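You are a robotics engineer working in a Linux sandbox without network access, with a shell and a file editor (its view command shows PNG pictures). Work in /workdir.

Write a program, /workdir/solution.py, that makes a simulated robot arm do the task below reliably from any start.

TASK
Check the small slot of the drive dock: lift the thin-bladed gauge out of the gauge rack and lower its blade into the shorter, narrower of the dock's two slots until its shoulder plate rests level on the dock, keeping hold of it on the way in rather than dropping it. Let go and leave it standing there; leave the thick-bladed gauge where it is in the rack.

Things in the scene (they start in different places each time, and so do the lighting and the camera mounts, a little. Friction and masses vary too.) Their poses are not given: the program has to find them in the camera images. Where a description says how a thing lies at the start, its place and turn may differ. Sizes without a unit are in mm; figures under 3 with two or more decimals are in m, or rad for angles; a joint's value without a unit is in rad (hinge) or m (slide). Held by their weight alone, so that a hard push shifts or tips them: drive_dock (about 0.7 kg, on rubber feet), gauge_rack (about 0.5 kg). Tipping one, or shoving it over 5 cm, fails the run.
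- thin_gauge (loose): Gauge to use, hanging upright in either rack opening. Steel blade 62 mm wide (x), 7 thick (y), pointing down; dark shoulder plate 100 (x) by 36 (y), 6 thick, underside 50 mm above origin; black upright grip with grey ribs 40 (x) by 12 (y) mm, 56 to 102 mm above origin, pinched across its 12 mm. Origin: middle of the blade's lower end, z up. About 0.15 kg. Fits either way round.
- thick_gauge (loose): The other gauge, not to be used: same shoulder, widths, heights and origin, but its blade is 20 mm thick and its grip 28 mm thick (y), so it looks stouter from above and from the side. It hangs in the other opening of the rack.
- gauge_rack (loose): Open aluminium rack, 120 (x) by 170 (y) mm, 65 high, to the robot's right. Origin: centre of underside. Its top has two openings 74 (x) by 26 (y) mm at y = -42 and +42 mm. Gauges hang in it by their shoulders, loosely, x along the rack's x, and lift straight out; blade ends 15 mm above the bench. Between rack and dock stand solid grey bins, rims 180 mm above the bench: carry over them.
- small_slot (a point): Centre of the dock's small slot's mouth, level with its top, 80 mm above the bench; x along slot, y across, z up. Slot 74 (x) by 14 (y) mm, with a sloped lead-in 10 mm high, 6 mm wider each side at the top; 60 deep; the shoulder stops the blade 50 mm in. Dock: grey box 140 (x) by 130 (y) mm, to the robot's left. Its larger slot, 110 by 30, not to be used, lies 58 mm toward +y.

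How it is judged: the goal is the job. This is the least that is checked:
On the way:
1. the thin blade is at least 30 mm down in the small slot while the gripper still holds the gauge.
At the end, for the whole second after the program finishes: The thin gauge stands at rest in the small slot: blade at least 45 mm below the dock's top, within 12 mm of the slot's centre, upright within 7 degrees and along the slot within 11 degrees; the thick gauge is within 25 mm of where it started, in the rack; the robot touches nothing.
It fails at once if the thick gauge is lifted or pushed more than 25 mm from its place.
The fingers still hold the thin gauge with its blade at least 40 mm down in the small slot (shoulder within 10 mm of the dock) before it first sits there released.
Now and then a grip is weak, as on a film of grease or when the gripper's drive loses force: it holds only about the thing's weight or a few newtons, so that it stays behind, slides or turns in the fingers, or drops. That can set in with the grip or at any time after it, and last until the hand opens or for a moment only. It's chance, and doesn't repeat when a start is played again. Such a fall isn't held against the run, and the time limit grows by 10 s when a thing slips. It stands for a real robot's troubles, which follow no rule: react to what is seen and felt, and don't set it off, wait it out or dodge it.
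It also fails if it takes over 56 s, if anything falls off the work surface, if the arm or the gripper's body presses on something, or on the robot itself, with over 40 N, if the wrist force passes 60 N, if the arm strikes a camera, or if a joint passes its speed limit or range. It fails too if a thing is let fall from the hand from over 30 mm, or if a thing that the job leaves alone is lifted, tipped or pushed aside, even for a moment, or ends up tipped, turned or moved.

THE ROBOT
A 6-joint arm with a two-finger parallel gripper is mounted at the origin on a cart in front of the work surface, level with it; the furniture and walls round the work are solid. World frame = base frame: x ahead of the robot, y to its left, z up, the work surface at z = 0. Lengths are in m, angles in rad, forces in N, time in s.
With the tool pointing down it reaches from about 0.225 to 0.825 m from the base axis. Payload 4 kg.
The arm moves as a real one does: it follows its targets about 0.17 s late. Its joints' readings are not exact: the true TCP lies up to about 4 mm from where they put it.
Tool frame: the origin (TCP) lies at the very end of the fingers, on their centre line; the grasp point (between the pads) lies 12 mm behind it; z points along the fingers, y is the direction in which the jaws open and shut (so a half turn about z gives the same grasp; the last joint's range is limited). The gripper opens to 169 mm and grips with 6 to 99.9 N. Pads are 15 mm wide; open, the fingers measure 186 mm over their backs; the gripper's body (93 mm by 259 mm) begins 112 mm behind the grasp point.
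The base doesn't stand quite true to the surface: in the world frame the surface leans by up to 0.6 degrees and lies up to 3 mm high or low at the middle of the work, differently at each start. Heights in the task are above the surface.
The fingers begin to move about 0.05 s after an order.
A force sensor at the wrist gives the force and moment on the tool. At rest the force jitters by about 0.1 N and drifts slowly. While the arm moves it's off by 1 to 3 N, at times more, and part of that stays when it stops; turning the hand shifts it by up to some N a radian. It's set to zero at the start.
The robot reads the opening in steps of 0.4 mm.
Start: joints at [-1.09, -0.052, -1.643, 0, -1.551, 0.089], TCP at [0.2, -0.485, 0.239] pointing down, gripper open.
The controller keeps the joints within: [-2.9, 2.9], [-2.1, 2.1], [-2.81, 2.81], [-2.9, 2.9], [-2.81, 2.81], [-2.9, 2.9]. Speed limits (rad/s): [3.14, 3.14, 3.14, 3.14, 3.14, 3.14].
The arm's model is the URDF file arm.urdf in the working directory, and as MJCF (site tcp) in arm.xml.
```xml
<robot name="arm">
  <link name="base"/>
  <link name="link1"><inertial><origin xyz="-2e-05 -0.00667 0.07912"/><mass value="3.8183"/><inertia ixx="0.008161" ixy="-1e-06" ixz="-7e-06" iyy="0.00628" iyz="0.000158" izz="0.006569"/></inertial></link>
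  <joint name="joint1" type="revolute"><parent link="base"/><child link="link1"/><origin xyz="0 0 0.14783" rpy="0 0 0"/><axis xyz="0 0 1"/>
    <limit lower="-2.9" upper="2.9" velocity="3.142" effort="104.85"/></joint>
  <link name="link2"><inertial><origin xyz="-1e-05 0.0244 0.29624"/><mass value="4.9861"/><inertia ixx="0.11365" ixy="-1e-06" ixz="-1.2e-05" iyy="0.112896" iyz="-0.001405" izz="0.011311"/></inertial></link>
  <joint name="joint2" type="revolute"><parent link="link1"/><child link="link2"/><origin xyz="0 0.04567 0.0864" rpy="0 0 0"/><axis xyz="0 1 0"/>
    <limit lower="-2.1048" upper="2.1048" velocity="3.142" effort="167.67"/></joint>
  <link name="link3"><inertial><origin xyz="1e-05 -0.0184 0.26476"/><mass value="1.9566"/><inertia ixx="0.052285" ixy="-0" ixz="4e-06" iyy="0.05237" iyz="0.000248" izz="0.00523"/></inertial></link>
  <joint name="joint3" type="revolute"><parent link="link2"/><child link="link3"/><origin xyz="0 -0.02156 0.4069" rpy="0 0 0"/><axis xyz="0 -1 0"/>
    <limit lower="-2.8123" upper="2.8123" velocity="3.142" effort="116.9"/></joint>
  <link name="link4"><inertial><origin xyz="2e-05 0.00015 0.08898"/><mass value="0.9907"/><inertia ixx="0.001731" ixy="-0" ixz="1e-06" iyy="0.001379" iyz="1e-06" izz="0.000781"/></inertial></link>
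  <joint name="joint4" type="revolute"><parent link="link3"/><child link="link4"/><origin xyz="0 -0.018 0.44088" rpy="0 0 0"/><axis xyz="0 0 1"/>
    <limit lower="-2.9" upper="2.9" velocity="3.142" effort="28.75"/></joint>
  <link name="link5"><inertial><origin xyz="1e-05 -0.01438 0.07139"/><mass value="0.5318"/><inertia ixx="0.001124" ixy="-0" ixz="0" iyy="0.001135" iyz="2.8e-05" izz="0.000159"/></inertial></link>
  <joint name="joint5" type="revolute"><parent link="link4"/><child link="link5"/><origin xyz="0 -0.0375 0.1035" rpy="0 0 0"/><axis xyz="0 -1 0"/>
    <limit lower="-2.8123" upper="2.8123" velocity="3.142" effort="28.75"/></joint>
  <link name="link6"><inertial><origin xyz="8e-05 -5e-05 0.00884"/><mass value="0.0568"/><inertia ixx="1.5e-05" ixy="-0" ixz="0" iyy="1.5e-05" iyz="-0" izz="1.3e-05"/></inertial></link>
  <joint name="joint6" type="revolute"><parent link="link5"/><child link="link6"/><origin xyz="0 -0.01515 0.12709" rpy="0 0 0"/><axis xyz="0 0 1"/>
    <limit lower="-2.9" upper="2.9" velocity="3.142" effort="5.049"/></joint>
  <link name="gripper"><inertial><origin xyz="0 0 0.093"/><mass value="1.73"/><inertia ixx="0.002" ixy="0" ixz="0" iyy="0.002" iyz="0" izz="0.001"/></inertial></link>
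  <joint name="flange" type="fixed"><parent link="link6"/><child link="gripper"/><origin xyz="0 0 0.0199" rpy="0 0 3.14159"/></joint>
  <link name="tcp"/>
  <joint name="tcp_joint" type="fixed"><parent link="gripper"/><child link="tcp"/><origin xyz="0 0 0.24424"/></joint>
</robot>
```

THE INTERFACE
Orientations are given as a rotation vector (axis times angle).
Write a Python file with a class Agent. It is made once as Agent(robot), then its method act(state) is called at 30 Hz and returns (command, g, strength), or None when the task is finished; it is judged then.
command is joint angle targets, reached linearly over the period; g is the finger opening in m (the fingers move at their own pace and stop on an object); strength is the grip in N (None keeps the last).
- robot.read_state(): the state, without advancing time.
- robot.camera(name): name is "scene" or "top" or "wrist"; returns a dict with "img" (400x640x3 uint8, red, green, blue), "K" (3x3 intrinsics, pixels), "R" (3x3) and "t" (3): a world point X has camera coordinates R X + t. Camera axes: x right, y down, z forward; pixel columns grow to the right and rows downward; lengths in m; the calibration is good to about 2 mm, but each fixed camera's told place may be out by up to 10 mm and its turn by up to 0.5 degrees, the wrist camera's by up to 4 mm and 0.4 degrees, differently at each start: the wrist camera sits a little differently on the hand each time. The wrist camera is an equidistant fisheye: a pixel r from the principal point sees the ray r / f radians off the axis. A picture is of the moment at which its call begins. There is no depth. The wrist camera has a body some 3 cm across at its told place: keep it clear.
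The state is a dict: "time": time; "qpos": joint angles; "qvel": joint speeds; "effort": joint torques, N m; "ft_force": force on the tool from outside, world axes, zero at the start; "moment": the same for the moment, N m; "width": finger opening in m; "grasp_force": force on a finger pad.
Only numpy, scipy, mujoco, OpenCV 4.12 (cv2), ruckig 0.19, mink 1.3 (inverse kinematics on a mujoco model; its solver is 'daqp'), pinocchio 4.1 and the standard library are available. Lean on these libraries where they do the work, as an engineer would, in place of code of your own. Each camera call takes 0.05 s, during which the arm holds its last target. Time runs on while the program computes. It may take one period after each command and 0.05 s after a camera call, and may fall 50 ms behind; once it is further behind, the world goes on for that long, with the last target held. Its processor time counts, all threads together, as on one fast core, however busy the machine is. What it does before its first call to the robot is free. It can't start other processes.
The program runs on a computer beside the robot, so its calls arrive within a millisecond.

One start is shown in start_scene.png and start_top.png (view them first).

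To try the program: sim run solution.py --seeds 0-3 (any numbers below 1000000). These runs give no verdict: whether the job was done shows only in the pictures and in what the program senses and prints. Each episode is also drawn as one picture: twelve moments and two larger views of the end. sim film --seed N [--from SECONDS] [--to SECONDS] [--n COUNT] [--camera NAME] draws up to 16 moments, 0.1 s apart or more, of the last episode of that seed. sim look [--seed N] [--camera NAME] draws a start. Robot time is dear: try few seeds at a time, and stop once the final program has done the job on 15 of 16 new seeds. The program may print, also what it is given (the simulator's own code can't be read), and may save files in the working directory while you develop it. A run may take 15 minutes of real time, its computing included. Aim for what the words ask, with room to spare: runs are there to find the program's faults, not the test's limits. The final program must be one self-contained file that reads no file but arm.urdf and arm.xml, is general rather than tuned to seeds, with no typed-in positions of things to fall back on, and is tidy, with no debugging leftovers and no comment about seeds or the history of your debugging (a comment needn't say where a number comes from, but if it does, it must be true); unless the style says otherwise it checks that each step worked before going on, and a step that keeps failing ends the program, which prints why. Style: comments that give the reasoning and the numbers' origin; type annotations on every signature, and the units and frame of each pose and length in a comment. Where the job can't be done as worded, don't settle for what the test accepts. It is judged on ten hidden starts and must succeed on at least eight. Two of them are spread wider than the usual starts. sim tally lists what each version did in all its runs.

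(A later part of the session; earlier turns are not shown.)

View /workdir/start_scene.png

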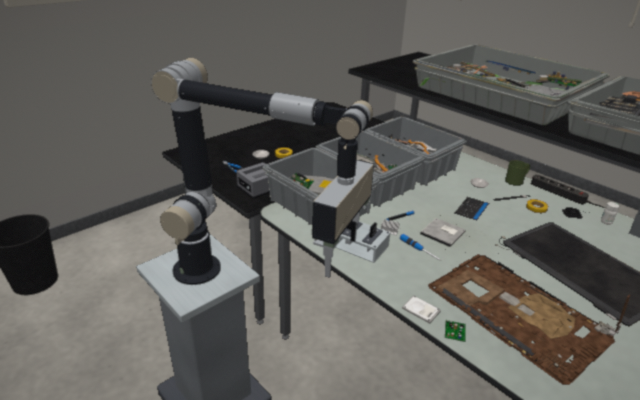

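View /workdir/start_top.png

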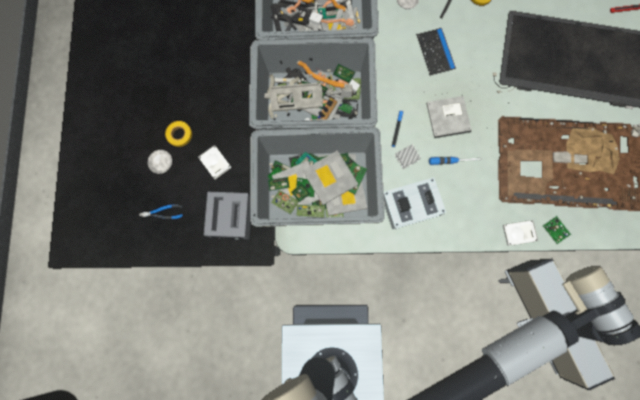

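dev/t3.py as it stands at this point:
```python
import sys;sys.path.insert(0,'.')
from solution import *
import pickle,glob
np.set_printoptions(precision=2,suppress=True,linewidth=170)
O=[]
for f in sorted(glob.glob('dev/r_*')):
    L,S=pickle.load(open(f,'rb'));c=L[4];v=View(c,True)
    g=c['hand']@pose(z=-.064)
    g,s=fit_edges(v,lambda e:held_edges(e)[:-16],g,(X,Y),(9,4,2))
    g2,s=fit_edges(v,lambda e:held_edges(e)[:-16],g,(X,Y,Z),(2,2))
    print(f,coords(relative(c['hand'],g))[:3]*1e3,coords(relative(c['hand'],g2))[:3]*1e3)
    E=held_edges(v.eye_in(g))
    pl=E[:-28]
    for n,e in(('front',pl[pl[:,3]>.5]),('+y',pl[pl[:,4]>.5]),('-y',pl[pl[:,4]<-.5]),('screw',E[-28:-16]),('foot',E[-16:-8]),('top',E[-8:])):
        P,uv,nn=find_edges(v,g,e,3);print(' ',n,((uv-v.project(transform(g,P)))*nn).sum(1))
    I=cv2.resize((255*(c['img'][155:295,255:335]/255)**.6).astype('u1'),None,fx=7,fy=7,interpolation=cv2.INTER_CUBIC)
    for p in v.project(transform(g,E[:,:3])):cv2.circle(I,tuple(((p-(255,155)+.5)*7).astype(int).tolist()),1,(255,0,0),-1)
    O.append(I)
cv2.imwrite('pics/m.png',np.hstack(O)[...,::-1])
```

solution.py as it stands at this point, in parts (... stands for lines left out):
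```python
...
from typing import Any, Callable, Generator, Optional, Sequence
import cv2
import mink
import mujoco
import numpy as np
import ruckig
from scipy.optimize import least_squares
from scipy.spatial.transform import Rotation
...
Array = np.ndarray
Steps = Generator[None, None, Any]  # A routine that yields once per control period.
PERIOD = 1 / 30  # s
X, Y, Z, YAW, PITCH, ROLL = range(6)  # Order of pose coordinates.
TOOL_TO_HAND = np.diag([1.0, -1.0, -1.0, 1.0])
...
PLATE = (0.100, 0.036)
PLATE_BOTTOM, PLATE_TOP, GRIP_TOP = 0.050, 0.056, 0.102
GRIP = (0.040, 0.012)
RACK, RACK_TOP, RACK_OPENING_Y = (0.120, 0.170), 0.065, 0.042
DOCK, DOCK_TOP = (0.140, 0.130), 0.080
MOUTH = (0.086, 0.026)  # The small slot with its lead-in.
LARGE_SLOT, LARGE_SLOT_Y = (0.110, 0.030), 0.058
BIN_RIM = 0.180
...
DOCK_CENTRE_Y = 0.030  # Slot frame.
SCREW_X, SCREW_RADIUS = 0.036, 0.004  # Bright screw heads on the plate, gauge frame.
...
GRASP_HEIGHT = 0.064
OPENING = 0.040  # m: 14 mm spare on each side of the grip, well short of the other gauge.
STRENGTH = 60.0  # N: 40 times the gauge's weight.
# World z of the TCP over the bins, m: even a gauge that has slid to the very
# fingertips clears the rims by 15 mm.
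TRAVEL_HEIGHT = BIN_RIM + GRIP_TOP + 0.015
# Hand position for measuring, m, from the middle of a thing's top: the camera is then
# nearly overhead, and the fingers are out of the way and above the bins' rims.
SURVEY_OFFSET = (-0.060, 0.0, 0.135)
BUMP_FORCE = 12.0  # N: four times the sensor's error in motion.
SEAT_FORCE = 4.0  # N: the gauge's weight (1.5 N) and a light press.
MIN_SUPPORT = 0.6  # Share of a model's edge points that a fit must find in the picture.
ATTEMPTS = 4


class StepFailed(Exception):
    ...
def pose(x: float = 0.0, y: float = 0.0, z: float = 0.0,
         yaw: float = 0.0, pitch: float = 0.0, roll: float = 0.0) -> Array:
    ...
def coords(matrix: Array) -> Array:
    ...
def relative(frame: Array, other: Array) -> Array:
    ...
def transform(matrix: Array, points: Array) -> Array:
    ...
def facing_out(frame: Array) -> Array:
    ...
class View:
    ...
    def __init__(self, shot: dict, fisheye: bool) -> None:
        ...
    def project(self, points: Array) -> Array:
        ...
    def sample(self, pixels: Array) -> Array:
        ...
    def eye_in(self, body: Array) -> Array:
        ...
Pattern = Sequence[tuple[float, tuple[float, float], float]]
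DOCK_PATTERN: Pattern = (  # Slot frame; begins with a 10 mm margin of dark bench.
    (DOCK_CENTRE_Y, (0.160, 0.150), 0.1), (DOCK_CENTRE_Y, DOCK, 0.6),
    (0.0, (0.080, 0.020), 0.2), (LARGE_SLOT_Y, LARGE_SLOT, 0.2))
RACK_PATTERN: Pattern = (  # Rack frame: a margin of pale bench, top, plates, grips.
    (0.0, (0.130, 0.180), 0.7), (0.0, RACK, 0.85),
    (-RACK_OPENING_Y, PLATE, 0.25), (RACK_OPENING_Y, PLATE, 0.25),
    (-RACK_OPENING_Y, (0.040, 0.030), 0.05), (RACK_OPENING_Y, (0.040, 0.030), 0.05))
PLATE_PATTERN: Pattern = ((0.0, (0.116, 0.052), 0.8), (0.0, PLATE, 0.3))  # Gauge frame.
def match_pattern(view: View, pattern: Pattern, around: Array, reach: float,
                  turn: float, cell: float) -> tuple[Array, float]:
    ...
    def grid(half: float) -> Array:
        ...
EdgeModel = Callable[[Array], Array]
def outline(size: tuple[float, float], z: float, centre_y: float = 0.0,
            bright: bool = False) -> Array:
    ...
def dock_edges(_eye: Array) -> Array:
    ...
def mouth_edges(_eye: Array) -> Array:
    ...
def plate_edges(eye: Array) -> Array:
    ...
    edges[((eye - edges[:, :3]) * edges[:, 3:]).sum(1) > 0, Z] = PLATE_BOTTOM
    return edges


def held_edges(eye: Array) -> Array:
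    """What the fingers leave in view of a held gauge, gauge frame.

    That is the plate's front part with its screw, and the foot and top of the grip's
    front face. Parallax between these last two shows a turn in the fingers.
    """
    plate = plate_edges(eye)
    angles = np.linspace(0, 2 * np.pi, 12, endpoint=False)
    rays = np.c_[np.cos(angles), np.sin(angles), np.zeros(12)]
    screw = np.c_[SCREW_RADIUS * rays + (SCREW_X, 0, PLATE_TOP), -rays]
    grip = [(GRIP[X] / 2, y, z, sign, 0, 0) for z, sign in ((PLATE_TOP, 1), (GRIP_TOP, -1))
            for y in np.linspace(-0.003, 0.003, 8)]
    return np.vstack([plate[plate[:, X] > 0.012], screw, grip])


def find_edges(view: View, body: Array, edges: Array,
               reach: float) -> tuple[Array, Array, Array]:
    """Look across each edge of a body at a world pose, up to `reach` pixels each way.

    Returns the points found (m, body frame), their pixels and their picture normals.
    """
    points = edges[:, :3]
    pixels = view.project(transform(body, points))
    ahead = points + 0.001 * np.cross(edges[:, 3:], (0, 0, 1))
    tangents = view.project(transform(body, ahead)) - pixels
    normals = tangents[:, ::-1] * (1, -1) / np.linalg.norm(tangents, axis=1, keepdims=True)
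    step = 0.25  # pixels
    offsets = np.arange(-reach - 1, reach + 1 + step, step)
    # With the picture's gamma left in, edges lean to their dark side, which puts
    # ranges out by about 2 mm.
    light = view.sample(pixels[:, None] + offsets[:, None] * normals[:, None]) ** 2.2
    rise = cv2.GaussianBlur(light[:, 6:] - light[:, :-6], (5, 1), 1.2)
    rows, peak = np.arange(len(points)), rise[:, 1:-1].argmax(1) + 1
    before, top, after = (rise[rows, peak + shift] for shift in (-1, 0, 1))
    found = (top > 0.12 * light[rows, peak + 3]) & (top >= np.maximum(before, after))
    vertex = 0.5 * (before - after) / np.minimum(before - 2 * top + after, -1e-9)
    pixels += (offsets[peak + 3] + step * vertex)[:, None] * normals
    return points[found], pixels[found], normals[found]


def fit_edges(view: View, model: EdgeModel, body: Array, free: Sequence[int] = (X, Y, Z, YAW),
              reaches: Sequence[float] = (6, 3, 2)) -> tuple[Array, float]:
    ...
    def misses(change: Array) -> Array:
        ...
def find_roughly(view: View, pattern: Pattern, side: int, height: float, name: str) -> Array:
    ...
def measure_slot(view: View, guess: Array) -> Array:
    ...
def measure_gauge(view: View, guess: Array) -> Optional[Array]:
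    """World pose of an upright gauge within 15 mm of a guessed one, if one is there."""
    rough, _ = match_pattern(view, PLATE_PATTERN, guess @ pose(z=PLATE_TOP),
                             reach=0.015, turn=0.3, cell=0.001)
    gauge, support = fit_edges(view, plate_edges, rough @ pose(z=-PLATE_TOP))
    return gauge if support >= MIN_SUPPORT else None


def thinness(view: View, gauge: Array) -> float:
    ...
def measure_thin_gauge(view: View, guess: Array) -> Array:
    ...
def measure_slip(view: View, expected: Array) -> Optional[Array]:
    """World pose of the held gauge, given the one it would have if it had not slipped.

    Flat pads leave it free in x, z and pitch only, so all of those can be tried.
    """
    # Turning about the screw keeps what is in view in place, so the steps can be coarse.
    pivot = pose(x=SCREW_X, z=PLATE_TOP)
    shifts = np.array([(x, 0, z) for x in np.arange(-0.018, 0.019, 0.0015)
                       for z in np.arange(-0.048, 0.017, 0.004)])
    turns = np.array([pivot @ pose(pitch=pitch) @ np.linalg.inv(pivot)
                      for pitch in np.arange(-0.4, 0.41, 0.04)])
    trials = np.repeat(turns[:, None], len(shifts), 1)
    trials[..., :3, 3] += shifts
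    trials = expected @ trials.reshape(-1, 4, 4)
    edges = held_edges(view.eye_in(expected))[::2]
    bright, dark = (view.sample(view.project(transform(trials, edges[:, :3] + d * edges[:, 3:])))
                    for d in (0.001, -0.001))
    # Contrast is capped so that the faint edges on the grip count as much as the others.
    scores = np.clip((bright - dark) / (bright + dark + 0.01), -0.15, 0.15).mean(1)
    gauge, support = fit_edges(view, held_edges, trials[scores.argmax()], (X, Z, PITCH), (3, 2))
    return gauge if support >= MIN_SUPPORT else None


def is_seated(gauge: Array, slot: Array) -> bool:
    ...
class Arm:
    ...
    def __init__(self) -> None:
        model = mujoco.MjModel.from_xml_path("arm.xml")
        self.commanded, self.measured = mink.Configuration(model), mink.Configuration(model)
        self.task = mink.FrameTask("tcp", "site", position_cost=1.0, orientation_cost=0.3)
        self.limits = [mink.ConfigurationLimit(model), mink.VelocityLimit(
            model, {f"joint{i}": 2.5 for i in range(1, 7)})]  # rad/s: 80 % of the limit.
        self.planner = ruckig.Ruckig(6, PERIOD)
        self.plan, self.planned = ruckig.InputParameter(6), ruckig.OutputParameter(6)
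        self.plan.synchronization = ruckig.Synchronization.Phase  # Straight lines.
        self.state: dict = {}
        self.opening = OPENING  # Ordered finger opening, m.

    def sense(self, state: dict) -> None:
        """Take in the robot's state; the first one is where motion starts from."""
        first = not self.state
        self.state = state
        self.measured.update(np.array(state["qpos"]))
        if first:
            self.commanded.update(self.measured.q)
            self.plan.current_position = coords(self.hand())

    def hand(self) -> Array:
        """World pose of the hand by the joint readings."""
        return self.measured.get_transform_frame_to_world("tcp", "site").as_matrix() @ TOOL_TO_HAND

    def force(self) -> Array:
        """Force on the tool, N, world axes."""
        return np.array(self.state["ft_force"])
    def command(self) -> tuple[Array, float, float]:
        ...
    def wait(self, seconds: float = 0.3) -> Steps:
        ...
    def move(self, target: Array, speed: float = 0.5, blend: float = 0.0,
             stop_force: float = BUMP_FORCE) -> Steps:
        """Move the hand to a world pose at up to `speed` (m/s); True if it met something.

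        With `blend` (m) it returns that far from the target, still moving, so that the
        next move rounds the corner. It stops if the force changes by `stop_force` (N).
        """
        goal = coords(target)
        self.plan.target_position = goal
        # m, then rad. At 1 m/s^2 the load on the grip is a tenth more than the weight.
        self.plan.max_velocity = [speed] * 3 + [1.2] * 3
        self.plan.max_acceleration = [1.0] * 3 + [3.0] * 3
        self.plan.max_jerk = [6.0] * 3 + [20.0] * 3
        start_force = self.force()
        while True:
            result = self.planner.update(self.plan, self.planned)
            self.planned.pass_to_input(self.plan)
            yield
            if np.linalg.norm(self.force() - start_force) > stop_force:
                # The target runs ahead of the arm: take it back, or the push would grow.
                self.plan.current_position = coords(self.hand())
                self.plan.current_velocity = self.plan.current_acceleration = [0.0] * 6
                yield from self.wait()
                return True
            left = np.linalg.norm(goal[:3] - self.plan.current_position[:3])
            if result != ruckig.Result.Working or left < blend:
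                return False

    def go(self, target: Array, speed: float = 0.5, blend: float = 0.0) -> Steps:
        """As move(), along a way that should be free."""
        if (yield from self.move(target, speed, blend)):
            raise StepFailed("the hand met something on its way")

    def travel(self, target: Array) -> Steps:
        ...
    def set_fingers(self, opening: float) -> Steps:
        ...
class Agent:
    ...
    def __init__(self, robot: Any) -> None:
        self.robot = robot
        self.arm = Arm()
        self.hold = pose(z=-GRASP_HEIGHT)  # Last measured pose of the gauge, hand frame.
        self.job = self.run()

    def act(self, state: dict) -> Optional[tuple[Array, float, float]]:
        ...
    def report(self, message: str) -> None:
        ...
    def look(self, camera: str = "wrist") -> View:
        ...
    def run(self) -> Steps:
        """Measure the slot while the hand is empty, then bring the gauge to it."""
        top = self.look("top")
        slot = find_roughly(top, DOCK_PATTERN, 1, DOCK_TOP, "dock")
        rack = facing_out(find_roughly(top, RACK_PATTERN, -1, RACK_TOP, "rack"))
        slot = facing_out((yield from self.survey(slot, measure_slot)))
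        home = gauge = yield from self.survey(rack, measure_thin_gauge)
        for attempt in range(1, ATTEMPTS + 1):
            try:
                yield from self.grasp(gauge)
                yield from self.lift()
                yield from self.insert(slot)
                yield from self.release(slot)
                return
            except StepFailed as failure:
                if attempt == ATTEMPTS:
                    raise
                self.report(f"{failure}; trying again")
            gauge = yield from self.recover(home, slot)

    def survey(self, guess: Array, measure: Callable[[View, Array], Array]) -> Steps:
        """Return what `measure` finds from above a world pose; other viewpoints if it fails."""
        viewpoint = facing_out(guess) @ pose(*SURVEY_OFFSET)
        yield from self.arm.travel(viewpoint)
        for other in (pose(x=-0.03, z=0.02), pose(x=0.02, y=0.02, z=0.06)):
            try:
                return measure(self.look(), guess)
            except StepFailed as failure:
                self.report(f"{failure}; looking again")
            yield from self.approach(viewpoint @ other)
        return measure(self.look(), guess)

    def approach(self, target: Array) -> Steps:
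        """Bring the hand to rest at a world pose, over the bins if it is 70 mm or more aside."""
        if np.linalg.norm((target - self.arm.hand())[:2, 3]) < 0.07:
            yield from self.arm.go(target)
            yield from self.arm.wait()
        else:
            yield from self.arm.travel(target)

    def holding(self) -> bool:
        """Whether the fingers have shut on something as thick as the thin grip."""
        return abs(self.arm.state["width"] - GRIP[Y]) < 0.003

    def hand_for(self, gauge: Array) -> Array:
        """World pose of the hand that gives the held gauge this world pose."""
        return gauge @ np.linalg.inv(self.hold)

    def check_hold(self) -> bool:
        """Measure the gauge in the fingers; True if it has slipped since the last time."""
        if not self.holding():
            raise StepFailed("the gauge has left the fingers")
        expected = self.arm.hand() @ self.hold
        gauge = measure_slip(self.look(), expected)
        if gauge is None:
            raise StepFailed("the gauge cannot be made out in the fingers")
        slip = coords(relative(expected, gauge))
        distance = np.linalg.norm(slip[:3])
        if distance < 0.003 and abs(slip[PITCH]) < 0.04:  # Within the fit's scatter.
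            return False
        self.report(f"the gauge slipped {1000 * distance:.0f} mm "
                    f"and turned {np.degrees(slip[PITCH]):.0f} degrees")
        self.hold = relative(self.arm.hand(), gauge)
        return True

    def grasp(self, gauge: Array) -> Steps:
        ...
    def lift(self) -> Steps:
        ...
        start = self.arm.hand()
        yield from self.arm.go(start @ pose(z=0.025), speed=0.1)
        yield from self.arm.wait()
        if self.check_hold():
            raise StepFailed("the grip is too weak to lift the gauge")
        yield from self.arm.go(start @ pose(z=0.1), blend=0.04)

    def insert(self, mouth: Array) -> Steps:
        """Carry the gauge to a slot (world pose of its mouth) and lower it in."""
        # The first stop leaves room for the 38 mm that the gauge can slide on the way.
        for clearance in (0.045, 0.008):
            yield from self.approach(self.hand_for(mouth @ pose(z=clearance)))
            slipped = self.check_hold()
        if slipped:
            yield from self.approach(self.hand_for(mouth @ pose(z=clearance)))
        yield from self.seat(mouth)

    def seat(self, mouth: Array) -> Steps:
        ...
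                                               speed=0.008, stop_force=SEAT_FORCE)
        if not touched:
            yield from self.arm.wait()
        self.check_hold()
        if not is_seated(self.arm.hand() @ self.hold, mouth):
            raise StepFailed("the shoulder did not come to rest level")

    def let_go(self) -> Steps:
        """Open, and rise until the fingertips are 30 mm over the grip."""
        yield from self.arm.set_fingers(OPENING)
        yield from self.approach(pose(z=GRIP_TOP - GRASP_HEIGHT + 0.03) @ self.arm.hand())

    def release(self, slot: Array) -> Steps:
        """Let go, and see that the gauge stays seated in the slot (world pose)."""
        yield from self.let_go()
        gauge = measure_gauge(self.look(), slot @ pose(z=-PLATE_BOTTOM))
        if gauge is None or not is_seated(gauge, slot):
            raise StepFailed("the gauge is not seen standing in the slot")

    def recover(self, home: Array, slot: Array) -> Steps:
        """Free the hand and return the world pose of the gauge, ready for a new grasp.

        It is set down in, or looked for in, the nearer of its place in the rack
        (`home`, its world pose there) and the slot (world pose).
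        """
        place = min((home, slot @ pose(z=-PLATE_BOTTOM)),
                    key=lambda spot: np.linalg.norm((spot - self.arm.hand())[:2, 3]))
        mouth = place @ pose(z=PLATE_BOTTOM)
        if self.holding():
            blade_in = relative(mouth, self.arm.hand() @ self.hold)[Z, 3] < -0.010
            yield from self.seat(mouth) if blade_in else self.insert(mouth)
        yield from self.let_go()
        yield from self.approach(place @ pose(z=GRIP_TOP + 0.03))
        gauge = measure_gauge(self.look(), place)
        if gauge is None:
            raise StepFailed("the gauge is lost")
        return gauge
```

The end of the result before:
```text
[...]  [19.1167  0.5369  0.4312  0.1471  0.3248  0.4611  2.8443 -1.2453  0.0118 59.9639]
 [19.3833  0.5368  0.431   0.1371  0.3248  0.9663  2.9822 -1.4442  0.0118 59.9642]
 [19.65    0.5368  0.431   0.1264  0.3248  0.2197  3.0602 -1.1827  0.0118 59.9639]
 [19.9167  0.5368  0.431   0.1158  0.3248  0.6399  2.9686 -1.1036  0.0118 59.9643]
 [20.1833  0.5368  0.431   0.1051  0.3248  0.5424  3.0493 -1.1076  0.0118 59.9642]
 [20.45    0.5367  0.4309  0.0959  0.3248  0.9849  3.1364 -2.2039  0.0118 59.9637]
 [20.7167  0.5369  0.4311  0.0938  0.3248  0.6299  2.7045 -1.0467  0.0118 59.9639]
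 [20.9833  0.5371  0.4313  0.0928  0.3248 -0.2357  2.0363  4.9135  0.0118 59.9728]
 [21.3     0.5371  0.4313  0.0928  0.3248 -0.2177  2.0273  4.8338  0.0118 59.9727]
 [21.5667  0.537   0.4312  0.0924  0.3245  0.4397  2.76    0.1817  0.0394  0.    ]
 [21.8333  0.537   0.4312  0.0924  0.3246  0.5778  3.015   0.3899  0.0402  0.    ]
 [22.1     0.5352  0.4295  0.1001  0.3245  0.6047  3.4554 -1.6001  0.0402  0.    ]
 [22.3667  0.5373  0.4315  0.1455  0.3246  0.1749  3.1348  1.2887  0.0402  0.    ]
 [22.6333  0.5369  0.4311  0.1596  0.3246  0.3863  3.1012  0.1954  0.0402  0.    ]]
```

```bash
cd /workdir; cat > dev/ed.py <<'E'
def edit(pairs):
    s=open('solution.py').read()
    for p in pairs:
        if len(p)==2:
            assert s.count(p[0])==1,(s.count(p[0]),p[0]);s=s.replace(*p)
        else:
            i=s.index(p[0]);j=s.index(p[1],i) if p[1] else len(s);s=s[:i]+p[2]+s[j:]
    open('solution.py','w').write(s)
E
cat > dev/e1.py <<'E'
from ed import edit
edit([
('''    That is the plate's front part''','''def find_edges''','''    That is the plate's front part with its screw, the grip's foot in front and its top
    behind. Parallax between these last two shows a turn in the fingers.
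    """
    plate = plate_edges(eye)
    angles = np.linspace(0, 2 * np.pi, 12, endpoint=False)
    rays = np.c_[np.cos(angles), np.sin(angles), np.zeros(12)]
    screw = np.c_[SCREW_RADIUS * rays + (SCREW_X, 0, PLATE_TOP + 0.001), -rays]
    # The grip's top is rounded, which takes about 1 mm off its corner.
    grip = [(x, y, z, np.sign(x), 0, 0)
            for x, z in ((GRIP[X] / 2, PLATE_TOP), (0.001 - GRIP[X] / 2, GRIP_TOP - 0.001))
            for y in np.linspace(-0.003, 0.003, 8)]
    return np.vstack([plate[plate[:, X] > 0.012], screw, grip])


'''),
('''    return gauge if support >= MIN_SUPPORT else None


def thinness''','''    # An empty slot looks like a plate from farther off, so the height must be right too.
    return gauge if support >= MIN_SUPPORT and abs(gauge[Z, 3] - guess[Z, 3]) < 0.015 else None


def thinness'''),
('''        self.opening = OPENING  # Ordered finger opening, m.
''','''        self.opening = OPENING  # Ordered finger opening, m.
        self.last_held = np.eye(4)  # World pose of the hand when it last had the gauge.
'''),
('''            self.plan.current_position = coords(self.hand())

    def hand''','''            self.plan.current_position = coords(self.hand())
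        if self.holding():
            self.last_held = self.hand()

    def holding(self) -> bool:
        """Whether the fingers have shut on something as thick as the thin grip."""
        return self.opening == 0 and abs(self.state["width"] - GRIP[Y]) < 0.003

    def hand'''),
('''            left = np.linalg''','''            if self.opening == 0 and not self.holding():
                yield from self.brake()
                raise StepFailed("the gauge has left the fingers")
            left = np.linalg'''),
('''    def go(self''','''    def brake(self) -> Steps:
        """Come to rest within the usual limits of acceleration."""
        self.plan.control_interface = ruckig.ControlInterface.Velocity
        result = ruckig.Result.Working
        while result == ruckig.Result.Working:
            result = self.planner.update(self.plan, self.planned)
            self.planned.pass_to_input(self.plan)
            yield
        self.plan.control_interface = ruckig.ControlInterface.Position

    def go(self'''),
('''        self.hold = pose(z=-GRASP_HEIGHT)  # Last measured pose of the gauge, hand frame.
''','''        self.hold = pose(z=-GRASP_HEIGHT)  # Pose of the gauge, hand frame.
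        self.seen = self.hold  # The same as measure_slip() saw it, bias included.
'''),
('''        home = gauge = yield''','''    def survey''','''        home = yield from self.survey(rack, measure_thin_gauge)
        for attempt in range(1, ATTEMPTS + 1):
            try:
                if self.arm.holding():  # It would not go in, so the dock may have shifted.
                    yield from self.approach(self.hand_for(slot @ pose(z=0.045)))
                    slot = facing_out((yield from self.survey(dock, measure_slot)))
                else:
                    gauge = home if attempt == 1 else (yield from self.find_again(home, slot))
                    yield from self.lift((yield from self.grasp(gauge)))
                yield from self.insert(slot)
                yield from self.release(slot)
                return
            except StepFailed as failure:
                if attempt == ATTEMPTS:
                    raise
                self.report(f"{failure}; trying again")

'''),
('slot = find_roughly(top','dock = find_roughly(top'),('self.survey(slot, measure_slot)','self.survey(dock, measure_slot)'),
('''    def holding(self) -> bool:
        """Whether the fingers have shut on something as thick as the thin grip."""
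        return abs(self.arm.state["width"] - GRIP[Y]) < 0.003

''',''),
('over the bins if it is 70 mm or more','over the bins if it is 0.11 m or more'),('3]) < 0.07:','3]) < 0.11:'),
('    def check_hold','    def insert','''    def see_hold(self) -> Array:
        """Pose of the gauge in the hand frame, as the wrist camera sees it now."""
        if not self.arm.holding():
            raise StepFailed("the gauge is not in the fingers")
        hand = self.arm.hand()
        gauge = measure_slip(self.look(), hand @ self.hold)
        if gauge is None:
            raise StepFailed("the gauge cannot be made out in the fingers")
        return relative(hand, gauge)

    def check_hold(self) -> bool:
        """Allow for any slip in the fingers since the last time; True if there was one."""
        seen = self.see_hold()
        slip = relative(self.seen, seen)  # Gauge frame; the bias of the two fits cancels.
        distance, turn = np.linalg.norm(slip[:3, 3]), coords(slip)[PITCH]
        if distance < 0.003 and abs(turn) < 0.04:  # Within the fit's scatter.
            return False
        self.report(f"the gauge slipped {1000 * distance:.0f} mm "
                    f"and turned {np.degrees(turn):.0f} degrees")
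        self.hold, self.seen = self.hold @ slip, seen
        return True

    def grasp(self, guess: Array) -> Steps:
        """Pinch the grip of the gauge that stands near a world pose; return its world pose."""
        yield from self.approach(guess @ pose(z=GRIP_TOP + 0.03))
        gauge = measure_gauge(self.look(), guess)
        if gauge is None:
            raise StepFailed("the gauge is not under the hand")
        yield from self.arm.go(gauge @ pose(z=GRIP_TOP + 0.005), blend=0.003)
        yield from self.arm.go(gauge @ pose(z=GRASP_HEIGHT), speed=NEAR_SPEED)
        yield from self.arm.wait(0.2)
        yield from self.arm.set_fingers(0.0)
        # The fingers have centred the gauge, so any y seen here is the camera's own
        # error, the same as went into the slot's measured place.
        hand = self.arm.hand()
        gauge, _ = fit_edges(self.look(), held_edges, hand @ pose(z=-GRASP_HEIGHT),
                             (X, Y), (9, 4, 2))
        self.hold = relative(hand, gauge)
        try:
            self.seen = self.see_hold()
        except StepFailed:
            yield from self.let_go()
            raise
        return gauge

    def lift(self, gauge: Array) -> Steps:
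        """Draw the gauge out from a world pose, checking it while half the blade is still in."""
        yield from self.arm.go(self.hand_for(gauge @ pose(z=0.025)), speed=0.1)
        yield from self.arm.wait()
        if self.check_hold():
            yield from self.lower(gauge)
            yield from self.let_go()
            raise StepFailed("the grip is too weak to carry the gauge")
        yield from self.arm.go(self.hand_for(gauge @ pose(z=0.1)), blend=0.04)

'''),
('        yield from self.seat(mouth)\n','    def let_go','''        yield from self.lower(mouth @ pose(z=-PLATE_BOTTOM))
        self.check_hold()
        if not is_seated(self.arm.hand() @ self.hold, mouth):
            raise StepFailed("the shoulder did not come to rest level")

    def lower(self, seated: Array) -> Steps:
        """Lower the gauge to about this world pose, until its shoulder is felt to bear."""
        touched = yield from self.arm.move(self.hand_for(seated @ pose(z=0.004)),
                                           speed=NEAR_SPEED, stop_force=1.5 * SEAT_FORCE)
        if not touched:
            # Going on 10 mm also seats a gauge that slides up in a weak grip: the
            # fingertips then come to bear on its plate.
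            touched = yield from self.arm.move(self.hand_for(seated @ pose(z=-0.010)),
                                               speed=0.008, stop_force=SEAT_FORCE)
        if not touched:
            yield from self.arm.wait()

'''),
('    def recover',None,'''    def find_again(self, home: Array, slot: Array) -> Steps:
        """World pose of a gauge that is no longer in the hand.

        It is looked for in its place in the rack (`home`, its world pose there) or in
        the slot (world pose), whichever is nearer to where the hand last had it.
        """
        place = min((home, slot @ pose(z=-PLATE_BOTTOM)),
                    key=lambda spot: np.linalg.norm((spot - self.arm.last_held)[:2, 3]))
        yield from self.arm.set_fingers(OPENING)
        yield from self.approach(place @ pose(z=GRIP_TOP + 0.08))
        gauge = measure_gauge(self.look(), place)
        if gauge is None:
            raise StepFailed("the gauge is lost")
        return gauge
'''),
('BUMP_FORCE = 12.0','''# m/s near things. A contact was measured at 5 N/mm, so with the arm's 0.17 s lag an
# unexpected one adds about 25 N.
NEAR_SPEED = 0.03
BUMP_FORCE = 12.0'''),
])
E
PYTHONPATH=dev python3 dev/e1.py; python3 dev/t3.py | grep -E "dev|top|foot"; cat > dev/t4.py <<'E'
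import sys;sys.path.insert(0,'.')
from solution import *
import pickle,time
np.set_printoptions(precision=4,suppress=True,linewidth=170)
D,K,L=pickle.load(open('dev/h.pk','rb'));L=L[5:]
def H(c):
    T=np.eye(4);T[:3,:3]=c['Rt'];T[:3,3]=c['p'];return T@TOOL_TO_HAND
G,s=fit_edges(View(L[3],True),held_edges,H(L[3])@pose(z=-.062),(X,Y),(9,4,2));hold=relative(H(L[3]),G)
for c in L[:4]:
    t=time.process_time();g=measure_slip(View(c,True),H(c)@hold);print('true',coords(relative(H(c)@hold,G)),'err',coords(relative(G,g)),time.process_time()-t)
E
python3 dev/t4.py; (cat solution.py; echo VERB=0; cat dev/log.py) > dev/run.py; sim run dev/run.py --seeds 5-8
```

```text
dev/r_20279.pk [ -0.56  -0.89 -64.  ] [ -0.64  -0.84 -64.52]
  foot [-0.76 -0.44 -0.43 -0.46 -0.46 -0.45 -0.45 -0.53]
  top [-0.77 -0.78 -0.66 -0.64 -0.67 -0.63 -0.65 -0.64]
dev/r_64359.pk [ -0.1    0.27 -64.  ] [  0.18   0.13 -62.23]
  foot [-0.97 -0.95 -0.94 -0.96 -0.96 -0.98 -0.96 -0.98]
  top [-0.63 -0.22 -0.03  0.45  0.6   0.69  0.66  0.52]
dev/r_97393.pk [ -0.15   2.57 -64.  ] [ -0.34   2.71 -65.15]
  foot [-0.62 -0.5  -0.51 -0.48 -0.51 -0.55 -0.52 -0.46]
  top [-1.3  -1.26 -1.26 -1.24 -1.22 -1.23 -1.26 -1.26]
true [ 0.0146  0.0001  0.0015 -0.0004 -0.1999  0.0002] err [-0.0084 -0.0001  0.0054  0.0004  0.1386 -0.0002] 0.06582407099999998
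true [-0.0178 -0.0001 -0.0142 -0.0005  0.1997 -0.0002] err [ 0.0016  0.0001  0.0011  0.0005 -0.0143  0.0001] 0.04180151199999993
true [ 0.0001 -0.     -0.026  -0.0002 -0.0001 -0.0001] err [-0.0012  0.      0.002   0.0002  0.0216  0.0001] 0.04287837299999997
true [ 0.  0.  0. -0.  0. -0.] err [ 0.0003 -0.      0.0005  0.     -0.0035  0.    ] 0.04293130300000003
seed 5: ran (48.86 s, 1.11 s of it while the program computed)
  peaks (forces smoothed over 0.04 s; joint_speed as a share of its limit): {'wrist_N': 18.76, 'joint_speed': 0.54}
  printed:
         thin 1.0
         thin 4.98
         slip [-0.0013  0.0002  0.0227]
         slip [-0.0012  0.0001  0.0218]
         slip [-0.0022 -0.001   0.0351]
         slip [-0.0033 -0.0003  0.0578]
         slip [ 0.      0.0058 -0.0085]
     22.7 s  the gauge slipped 6 mm and turned -2 degrees
     23.8 s  the hand met something on its way; trying again
         slip [-0.0005  0.0012  0.0116]
         slip [-0.0004 -0.0232  0.0049]
     30.5 s  the gauge slipped 24 mm and turned -0 degrees
     34.5 s  the grip is too weak to carry the gauge; trying again
         slip [ 0.0003  0.     -0.0041]
         slip [ 0.0002  0.0001 -0.003 ]
         slip [-0.0021  0.0013  0.0409]
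     42.1 s  the gauge slipped 3 mm and turned 3 degrees
         slip [-0.0015  0.0009  0.0284]
         slip [-0.0001 -0.0002  0.0008]
     47.4 s  done: the thin gauge stands in the small slot
    dev/r_96700.pk
seed 6: ran (23.63 s, 1.07 s of it while the program computed)
  peaks (forces smoothed over 0.04 s; joint_speed as a share of its limit): {'wrist_N': 5.77, 'joint_speed': 0.51}
  printed:
         thin 0.97
         thin 5.49
         slip [-0.001   0.0004  0.0167]
         slip [-0.001   0.0005  0.0173]
         slip [-0.0013  0.0007  0.022 ]
         slip [-0.0012  0.0006  0.02  ]
         slip [-0.0004 -0.0006  0.0043]
     22.1 s  done: the thin gauge stands in the small slot
    dev/r_25749.pk
seed 7: ran (24.35 s, 1.08 s of it while the program computed)
  peaks (forces smoothed over 0.04 s; joint_speed as a share of its limit): {'wrist_N': 4.04, 'joint_speed': 0.46}
  printed:
         thin 1.37
         thin 0.88
         slip [0.0001 0.0006 0.0011]
         slip [0.0001 0.0005 0.0003]
         slip [-0.0001  0.      0.0007]
         slip [ 0.0006 -0.0004 -0.0103]
         slip [ 0.0002  0.0003 -0.0022]
     22.9 s  done: the thin gauge stands in the small slot
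    dev/r_93767.pk
seed 8: ran (23.49 s, 1.09 s of it while the program computed)
  peaks (forces smoothed over 0.04 s; joint_speed as a share of its limit): {'wrist_N': 4.52, 'joint_speed': 0.48}
  printed:
         thin 0.95
         thin 5.2
         slip [ 0.0003  0.0002 -0.0023]
         slip [ 0.0004  0.     -0.0055]
         slip [ 0.0002 -0.0005 -0.0064]
         slip [ 0.0009 -0.001  -0.0175]
         slip [ 0.0006 -0.0009 -0.0135]
     22.0 s  done: the thin gauge stands in the small slot
    dev/r_49913.pk
seed 5 drawn, picture: /workdir/pics/film_13_5.png
seed 6 drawn, picture: /workdir/pics/film_13_6.png
seed 7 drawn, picture: /workdir/pics/film_13_7.png
seed 8 drawn, picture: /workdir/pics/film_13_8.png
4 run
```

```bash
cd /workdir; python3 -c "
import pickle,cv2,numpy as np
np.set_printoptions(precision=4,suppress=True,linewidth=170,threshold=99999)
L,S=pickle.load(open('dev/r_96700.pk','rb'));print(S[(S[:,0]>19)&(S[:,0]<36)][::5][:,[0,1,2,3,5,7,8,9,10,11]])
I=[cv2.putText(cv2.resize(c['img'][130:300,230:360],None,fx=3,fy=3,interpolation=cv2.INTER_CUBIC),'%.1f'%c['time'],(5,25),0,.8,(255,0,0),2) for c in L[3:]]
cv2.imwrite('pics/m.png',np.vstack([np.hstack(I[:5]),np.hstack(I[5:10])])[...,::-1])"
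```

View /workdir/pics/m.png

```text
[[ 19.0083   0.4559   0.4481   0.1495   0.0001  -0.8013  -1.146   -1.393    0.0118  21.0702]
 [ 19.225    0.4559   0.4481   0.1492  -0.      -0.7911  -1.0446  -1.271    0.0118  21.0707]
 [ 19.3917   0.4559   0.4481   0.1461  -0.0001  -0.5407  -1.1829  -1.399    0.0118  21.0702]
 [ 19.5583   0.4558   0.448    0.1412   0.0002  -0.4908  -1.1867  -1.4166   0.0118  21.0703]
 [ 19.725    0.4558   0.448    0.1362   0.0002  -0.4952  -0.7925  -1.2767   0.0118  21.0704]
 [ 19.8917   0.4558   0.448    0.1312   0.0002  -0.8428  -1.0482  -1.8149   0.0118  21.0701]
 [ 20.0583   0.4558   0.448    0.1262   0.0002  -1.1038  -1.1404  -1.8984   0.0118  21.0704]
 [ 20.225    0.4558   0.448    0.1212   0.0002  -0.7784  -1.1507  -1.57     0.0118  21.0703]
 [ 20.3917   0.4558   0.448    0.1162   0.0002  -0.4533  -1.1866  -1.366    0.0118  21.0704]
 [ 20.5583   0.4558   0.448    0.1112   0.0002  -0.4949  -1.1913  -0.9928   0.0118  21.0707]
 [ 20.725    0.4558   0.448    0.1062   0.0002  -0.797   -1.8232  -1.376    0.0118  21.0702]
 [ 20.8917   0.4558   0.448    0.1012   0.0002  -0.7544  -1.1626  -1.3202   0.0118  21.0705]
 [ 21.0583   0.4558   0.448    0.0967   0.0003  -0.5068  -1.3163  -1.6965   0.0118  21.0703]
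 [ 21.225    0.4558   0.448    0.0952   0.0001  -0.1807  -1.2616  -1.3403   0.0118  21.0701]
 [ 21.3917   0.4559   0.448    0.0941   0.0001  -0.3833  -1.4122   1.1168   0.0118  21.0719]
 [ 21.5583   0.4559   0.448    0.0935   0.      -0.6723  -1.2406   2.2849   0.0118  21.0705]
 [ 21.725    0.4559   0.448    0.0918   0.      -0.5809  -1.4232   1.9498   0.0118  21.0707]
 [ 21.8917   0.4559   0.448    0.0901   0.0001  -0.5442  -1.0431   2.01     0.0118  21.0706]
 [ 22.0583   0.4559   0.448    0.0887   0.0001  -0.557   -1.3329   2.008    0.0118  21.0701]
 [ 22.225    0.4559   0.448    0.0873  -0.      -0.5439  -1.0108   1.8929   0.0118  21.0707]
 [ 22.3917   0.456    0.448    0.0859  -0.0002  -0.4459  -1.1564   2.2167   0.0118  21.0705]
 [ 22.5583   0.456    0.448    0.0857  -0.0002  -0.748   -1.2528   4.9828   0.0118  21.077 ]
 [ 22.725    0.456    0.448    0.0857  -0.0002  -0.8659  -1.2859   5.2236   0.0118  21.0712]
 [ 22.9417   0.4563   0.4438   0.0859   0.0007  -7.7958 -10.5886  14.4663   0.0311   7.6181]
 [ 23.1083   0.4572   0.4414   0.0861  -0.0013  -5.8758 -10.3204  12.5605   0.0398   6.9765]
 [ 23.275    0.4572   0.4413   0.0861  -0.0013  -6.9985 -11.4977  13.3602   0.0398   7.1713]
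 [ 23.4417   0.4572   0.4412   0.0861  -0.0012  -5.6663  -9.9414  12.6514   0.0398   6.8076]
 [ 23.6083   0.4552   0.446    0.0886   0.0011  -4.9982   3.3956   1.8093   0.0402   0.    ]
 [ 23.775    0.458    0.4422   0.088   -0.0015  -0.7656  -1.3119  -0.2237   0.0402   0.    ]
 [ 23.9417   0.4574   0.4418   0.0873  -0.0015  -0.758   -1.4713  -0.1047   0.0402   0.    ]
 [ 24.1083   0.4566   0.4422   0.087   -0.0014  -0.6494  -1.5876  -0.0751   0.0402   0.    ]
 [ 24.275    0.4568   0.4417   0.0866  -0.0011  -0.9264  -1.4748   0.073    0.0402   0.    ]
 [ 24.4417   0.4565   0.4419   0.0865  -0.001   -0.6651  -1.1446  -0.2937   0.0402   0.    ]
 [ 24.6083   0.4551   0.4397   0.0901   0.003   -0.5994  -1.1337  -2.6519   0.0402   0.    ]
 [ 24.775    0.4565   0.4414   0.1202   0.0003  -0.134   -0.412   -0.8569   0.0402   0.    ]
 [ 24.9417   0.4572   0.4437   0.1627  -0.0012  -0.1582  -1.2444   1.1342   0.0402   0.    ]
 [ 25.1083   0.4572   0.4452   0.1953  -0.002    0.1472  -1.3687   2.0256   0.0402   0.    ]
 [ 25.275    0.4561   0.4461   0.2065  -0.0005  -0.8548  -1.372    0.5207   0.0402   0.    ]
 [ 25.4417   0.4553   0.4465   0.2082   0.0005  -0.717   -1.0699  -0.1619   0.0402   0.    ]
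 [ 25.6583   0.4552   0.4469   0.2088   0.0003  -0.7822  -0.9874   0.113    0.0402   0.    ]
 [ 25.825    0.4556   0.4476   0.2073  -0.0009  -0.8061  -1.3451   1.3863   0.0402   0.    ]
 [ 25.9917   0.4567   0.4493   0.1885  -0.0016  -0.7434  -1.3432   0.1072   0.0402   0.    ]
 [ 26.1583   0.4574   0.4507   0.1668   0.0001  -1.7041  -0.7423  -0.8317   0.0402   0.    ]
 [ 26.325    0.4582   0.4518   0.1601  -0.0008  -0.7343  -1.027   -0.2989   0.0402   0.    ]
 [ 26.4917   0.4581   0.4517   0.1594  -0.0006  -0.3743  -0.9578  -0.166    0.0402   0.    ]
 [ 26.7083   0.458    0.4515   0.1589  -0.0002  -0.7854  -1.0678   0.472    0.0402   0.    ]
 [ 26.875    0.4581   0.4516   0.1524  -0.0004  -0.6682  -0.8095   0.9371   0.0402   0.    ]
 [ 27.0417   0.4576   0.4514   0.1396   0.0006  -0.5249  -1.452   -1.3705   0.0402   0.    ]
 [ 27.2083   0.4575   0.4514   0.1364   0.0008  -0.4372  -0.8106   0.4721   0.0402   0.    ]
 [ 27.375    0.4575   0.4514   0.1364   0.0008  -0.7697  -1.082    0.1158   0.0402   0.    ]
 [ 27.5417   0.4581   0.452    0.1348  -0.0006  -0.602   -0.8979   0.4647   0.0402   0.    ]
 [ 27.7083   0.4579   0.4518   0.1296  -0.0003  -0.885   -1.1983   0.0786   0.0402   0.    ]
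 [ 27.875    0.4578   0.4517   0.1242  -0.      -0.7948  -1.2353  -0.4692   0.0402   0.    ]
 [ 28.0417   0.4578   0.4516   0.119    0.0001  -1.1503  -1.0896   0.5989   0.0402   0.    ]
 [ 28.2083   0.4578   0.4516   0.114    0.0002  -0.6823  -0.9156  -0.0105   0.0402   0.    ]
 [ 28.375    0.4578   0.4516   0.109    0.0002  -0.6501  -1.3562   0.1006   0.0402   0.    ]
 [ 28.5417   0.4578   0.4516   0.104    0.0002  -0.6805  -0.8729   0.1729   0.0402   0.    ]
 [ 28.7083   0.4578   0.4516   0.099    0.0002  -0.9334  -1.3554  -0.1755   0.0402   0.    ]
 [ 28.875    0.4578   0.4516   0.0941   0.0002  -0.7764  -0.975   -0.0701   0.0402   0.    ]
 [ 29.0417   0.4577   0.4516   0.0916   0.0003  -0.7806  -1.0804  -0.3416   0.0402   0.    ]
 [ 29.2083   0.4578   0.4517   0.0914   0.0001  -0.5836  -1.0249  -0.025    0.0347   0.    ]
 [ 29.375    0.4578   0.4517   0.0914  -0.0001  -0.9508  -1.1754   0.1431   0.0118  59.9804]
 [ 29.5417   0.4579   0.4517   0.0914  -0.0001  -0.6655  -1.01     0.4879   0.0118  18.9697]
 [ 29.8083   0.4579   0.4517   0.0914  -0.0001  -0.9729  -0.8357   0.2769   0.0118   4.3063]
 [ 29.975    0.4566   0.4503   0.0922   0.0028  -0.4836  -1.226   -1.9299   0.0118   4.3063]
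 [ 30.1417   0.4564   0.45     0.1055   0.0035  -0.8149  -1.5182  -0.1798   0.0118   4.3061]
 [ 30.3083   0.4573   0.4511   0.1143   0.0012  -0.6593  -1.0894   0.0265   0.0118   4.3059]
 [ 30.475    0.4575   0.4513   0.1157   0.0006  -0.702   -1.2151  -0.4445   0.0118   4.3061]
 [ 30.6917   0.4577   0.4515   0.1162   0.0003  -0.6134  -1.0649  -0.6762   0.0118   4.3063]
 [ 30.8583   0.458    0.4519   0.1193   0.0017  -0.6433  -1.3769  -0.0448   0.0118   4.3065]
 [ 31.025    0.4581   0.4522   0.1207   0.004   -0.3772  -1.3825  -0.5277   0.0118   4.3063]
 [ 31.1917   0.4581   0.4521   0.1201   0.0051  -0.7845  -1.1775   0.2118   0.0118   4.3063]
 [ 31.3583   0.4585   0.4522   0.1189   0.0056  -0.7405  -1.5533   0.1787   0.0118   4.3062]
 [ 31.525    0.4588   0.4524   0.1171   0.0053  -0.5821  -1.5872   0.6746   0.0118   4.3064]
 [ 31.6917   0.4587   0.4524   0.1149   0.0054  -0.6886  -1.343    0.3346   0.0118   4.3062]
 [ 31.8583   0.4587   0.4524   0.1132   0.0053  -0.5548  -1.1493   0.5975   0.0118   4.3076]
 [ 32.025    0.4584   0.4522   0.1118   0.006   -0.5348  -0.6819   0.6174   0.0118   4.3062]
 [ 32.1917   0.4582   0.4519   0.1104   0.0064  -0.5714  -0.7297   0.477    0.0118   4.3062]
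 [ 32.3583   0.4581   0.4518   0.109    0.0066  -0.6183  -0.7292   0.4009   0.0118   4.3065]
 [ 32.525    0.458    0.4518   0.1077   0.0067  -0.7953  -0.7491   0.5979   0.0118   4.3064]
 [ 32.6917   0.458    0.4517   0.1064   0.0067  -0.7104  -0.7164   0.5053   0.0118   4.3066]
 [ 32.8583   0.458    0.4517   0.1058   0.0068  -0.6701  -0.9444   0.1476   0.0118   4.3063]
 [ 33.025    0.458    0.4517   0.1057   0.0068  -0.8703  -1.3725   0.1584   0.013    0.    ]
 [ 33.1917   0.4579   0.4516   0.1055   0.007   -0.4901  -1.3149  -0.2328   0.0378   0.    ]
 [ 33.3583   0.4579   0.4516   0.1055   0.007   -0.4151  -1.2688  -0.2963   0.0398   0.    ]
 [ 33.525    0.4579   0.4516   0.1055   0.007   -0.5483  -1.2957  -0.1331   0.0402   0.    ]
 [ 33.6917   0.4571   0.4506   0.1058   0.0089  -0.8453  -1.4241  -1.5134   0.0402   0.    ]
 [ 33.8583   0.4569   0.4505   0.123    0.0102  -1.1245  -1.2558  -0.8429   0.0402   0.    ]
 [ 34.025    0.4581   0.4518   0.1532   0.0072  -0.9822  -1.5808   2.3676   0.0402   0.    ]
 [ 34.1917   0.4582   0.452    0.1702   0.0062  -0.7776  -1.2575   1.4696   0.0402   0.    ]
 [ 34.3583   0.4578   0.4515   0.1728   0.0072  -0.8357  -1.1325  -0.118    0.0402   0.    ]
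 [ 34.525    0.4578   0.4515   0.1731   0.0074  -0.7492  -1.0971  -0.2817   0.0402   0.    ]
 [ 34.6917   0.4578   0.4515   0.1733   0.0073  -0.5887  -1.09    -0.2964   0.0402   0.    ]
 [ 34.8583   0.4578   0.4516   0.1733   0.0072  -0.8605  -1.0098  -0.3033   0.0402   0.    ]
 [ 35.025    0.4579   0.4516   0.1734   0.0072  -0.6962  -1.2234  -0.3154   0.0402   0.    ]
 [ 35.1917   0.4574   0.4511   0.176    0.0075  -0.5207  -0.9325  -1.4116   0.0402   0.    ]
 [ 35.3583   0.4569   0.449    0.1906   0.0041  -0.8113  -0.828   -0.1238   0.0402   0.    ]
 [ 35.525    0.4563   0.4475   0.2056  -0.      -0.5947  -1.3323   0.7016   0.0402   0.    ]
 [ 35.6917   0.4555   0.447    0.2089  -0.      -0.9572  -1.061    0.0173   0.0402   0.    ]
 [ 35.9083   0.4552   0.447    0.2091   0.0002  -0.793   -1.0672  -0.2515   0.0402   0.    ]]
```

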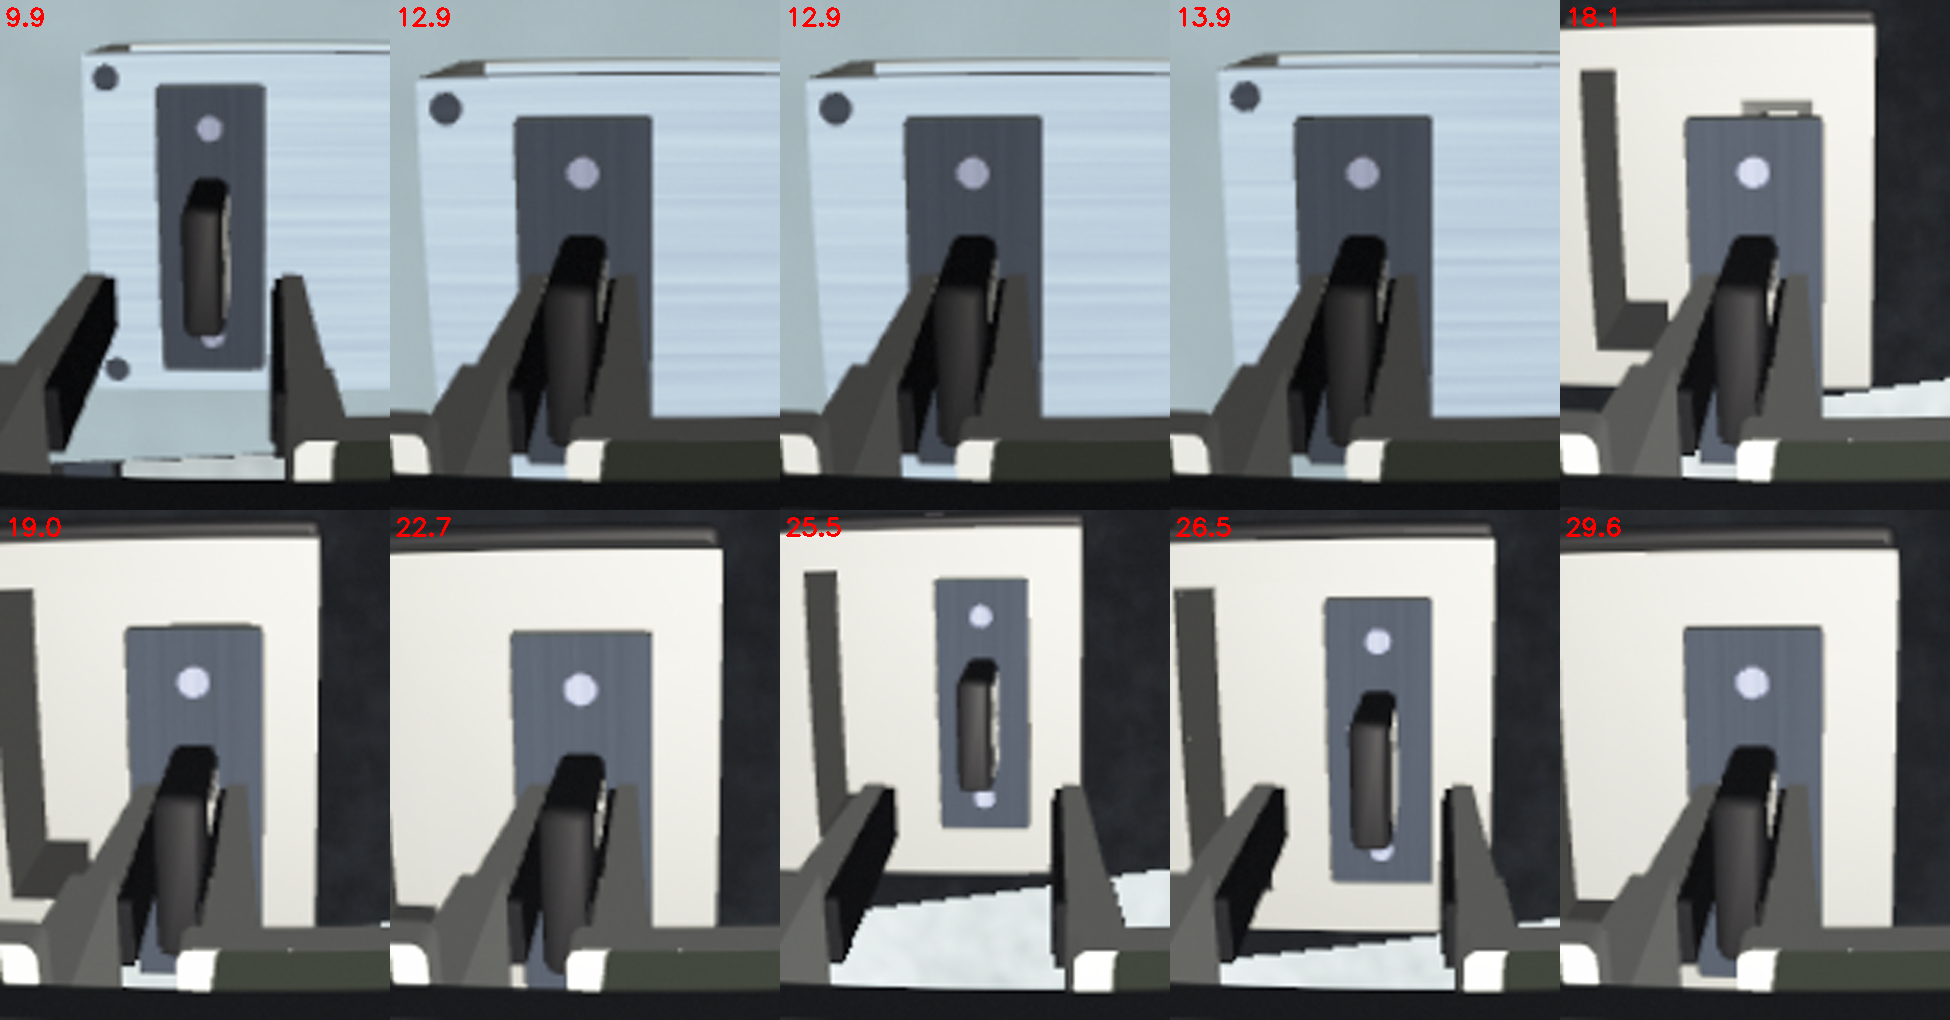

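```bash
cd /workdir; cat > dev/gf.py <<'E'
import pickle,glob,numpy as np,sys
for f in sys.argv[1:] or sorted(glob.glob('dev/r_*')):
    L,S=pickle.load(open(f,'rb'));i=np.where(abs(np.diff(S[:,11]))>1)[0]+1
    print(f,' '.join('%.2f:%.0f(z%.0f)'%(s[0],s[11],s[3]*1e3) for s in S[i]))
E
python3 dev/gf.py
```

```text
dev/r_20279.pk 10.70:60(z75) 13.52:0(z77) 17.75:60(z75)
dev/r_25749.pk 11.93:60(z82) 20.70:0(z98)
dev/r_49913.pk 11.62:2(z78) 11.66:60(z77) 20.56:0(z91)
dev/r_64359.pk 12.47:1(z75) 12.51:60(z75)
dev/r_93767.pk 12.15:60(z75) 21.42:0(z95)
dev/r_96700.pk 12.71:60(z73) 15.86:31(z300) 15.89:23(z299) 15.93:22(z299) 22.43:23(z86) 22.46:22(z86) 22.84:2(z86) 22.91:5(z86) 22.94:8(z86) 23.48:6(z86) 23.51:2(z86) 23.54:0(z87) 29.31:2(z91) 29.34:60(z91) 29.54:19(z91) 29.57:7(z91) 29.71:4(z91) 33.02:0(z106) 39.62:2(z91) 39.66:60(z91) 45.92:0(z93)
dev/r_97393.pk 12.48:60(z80) 21.33:0(z93)
```

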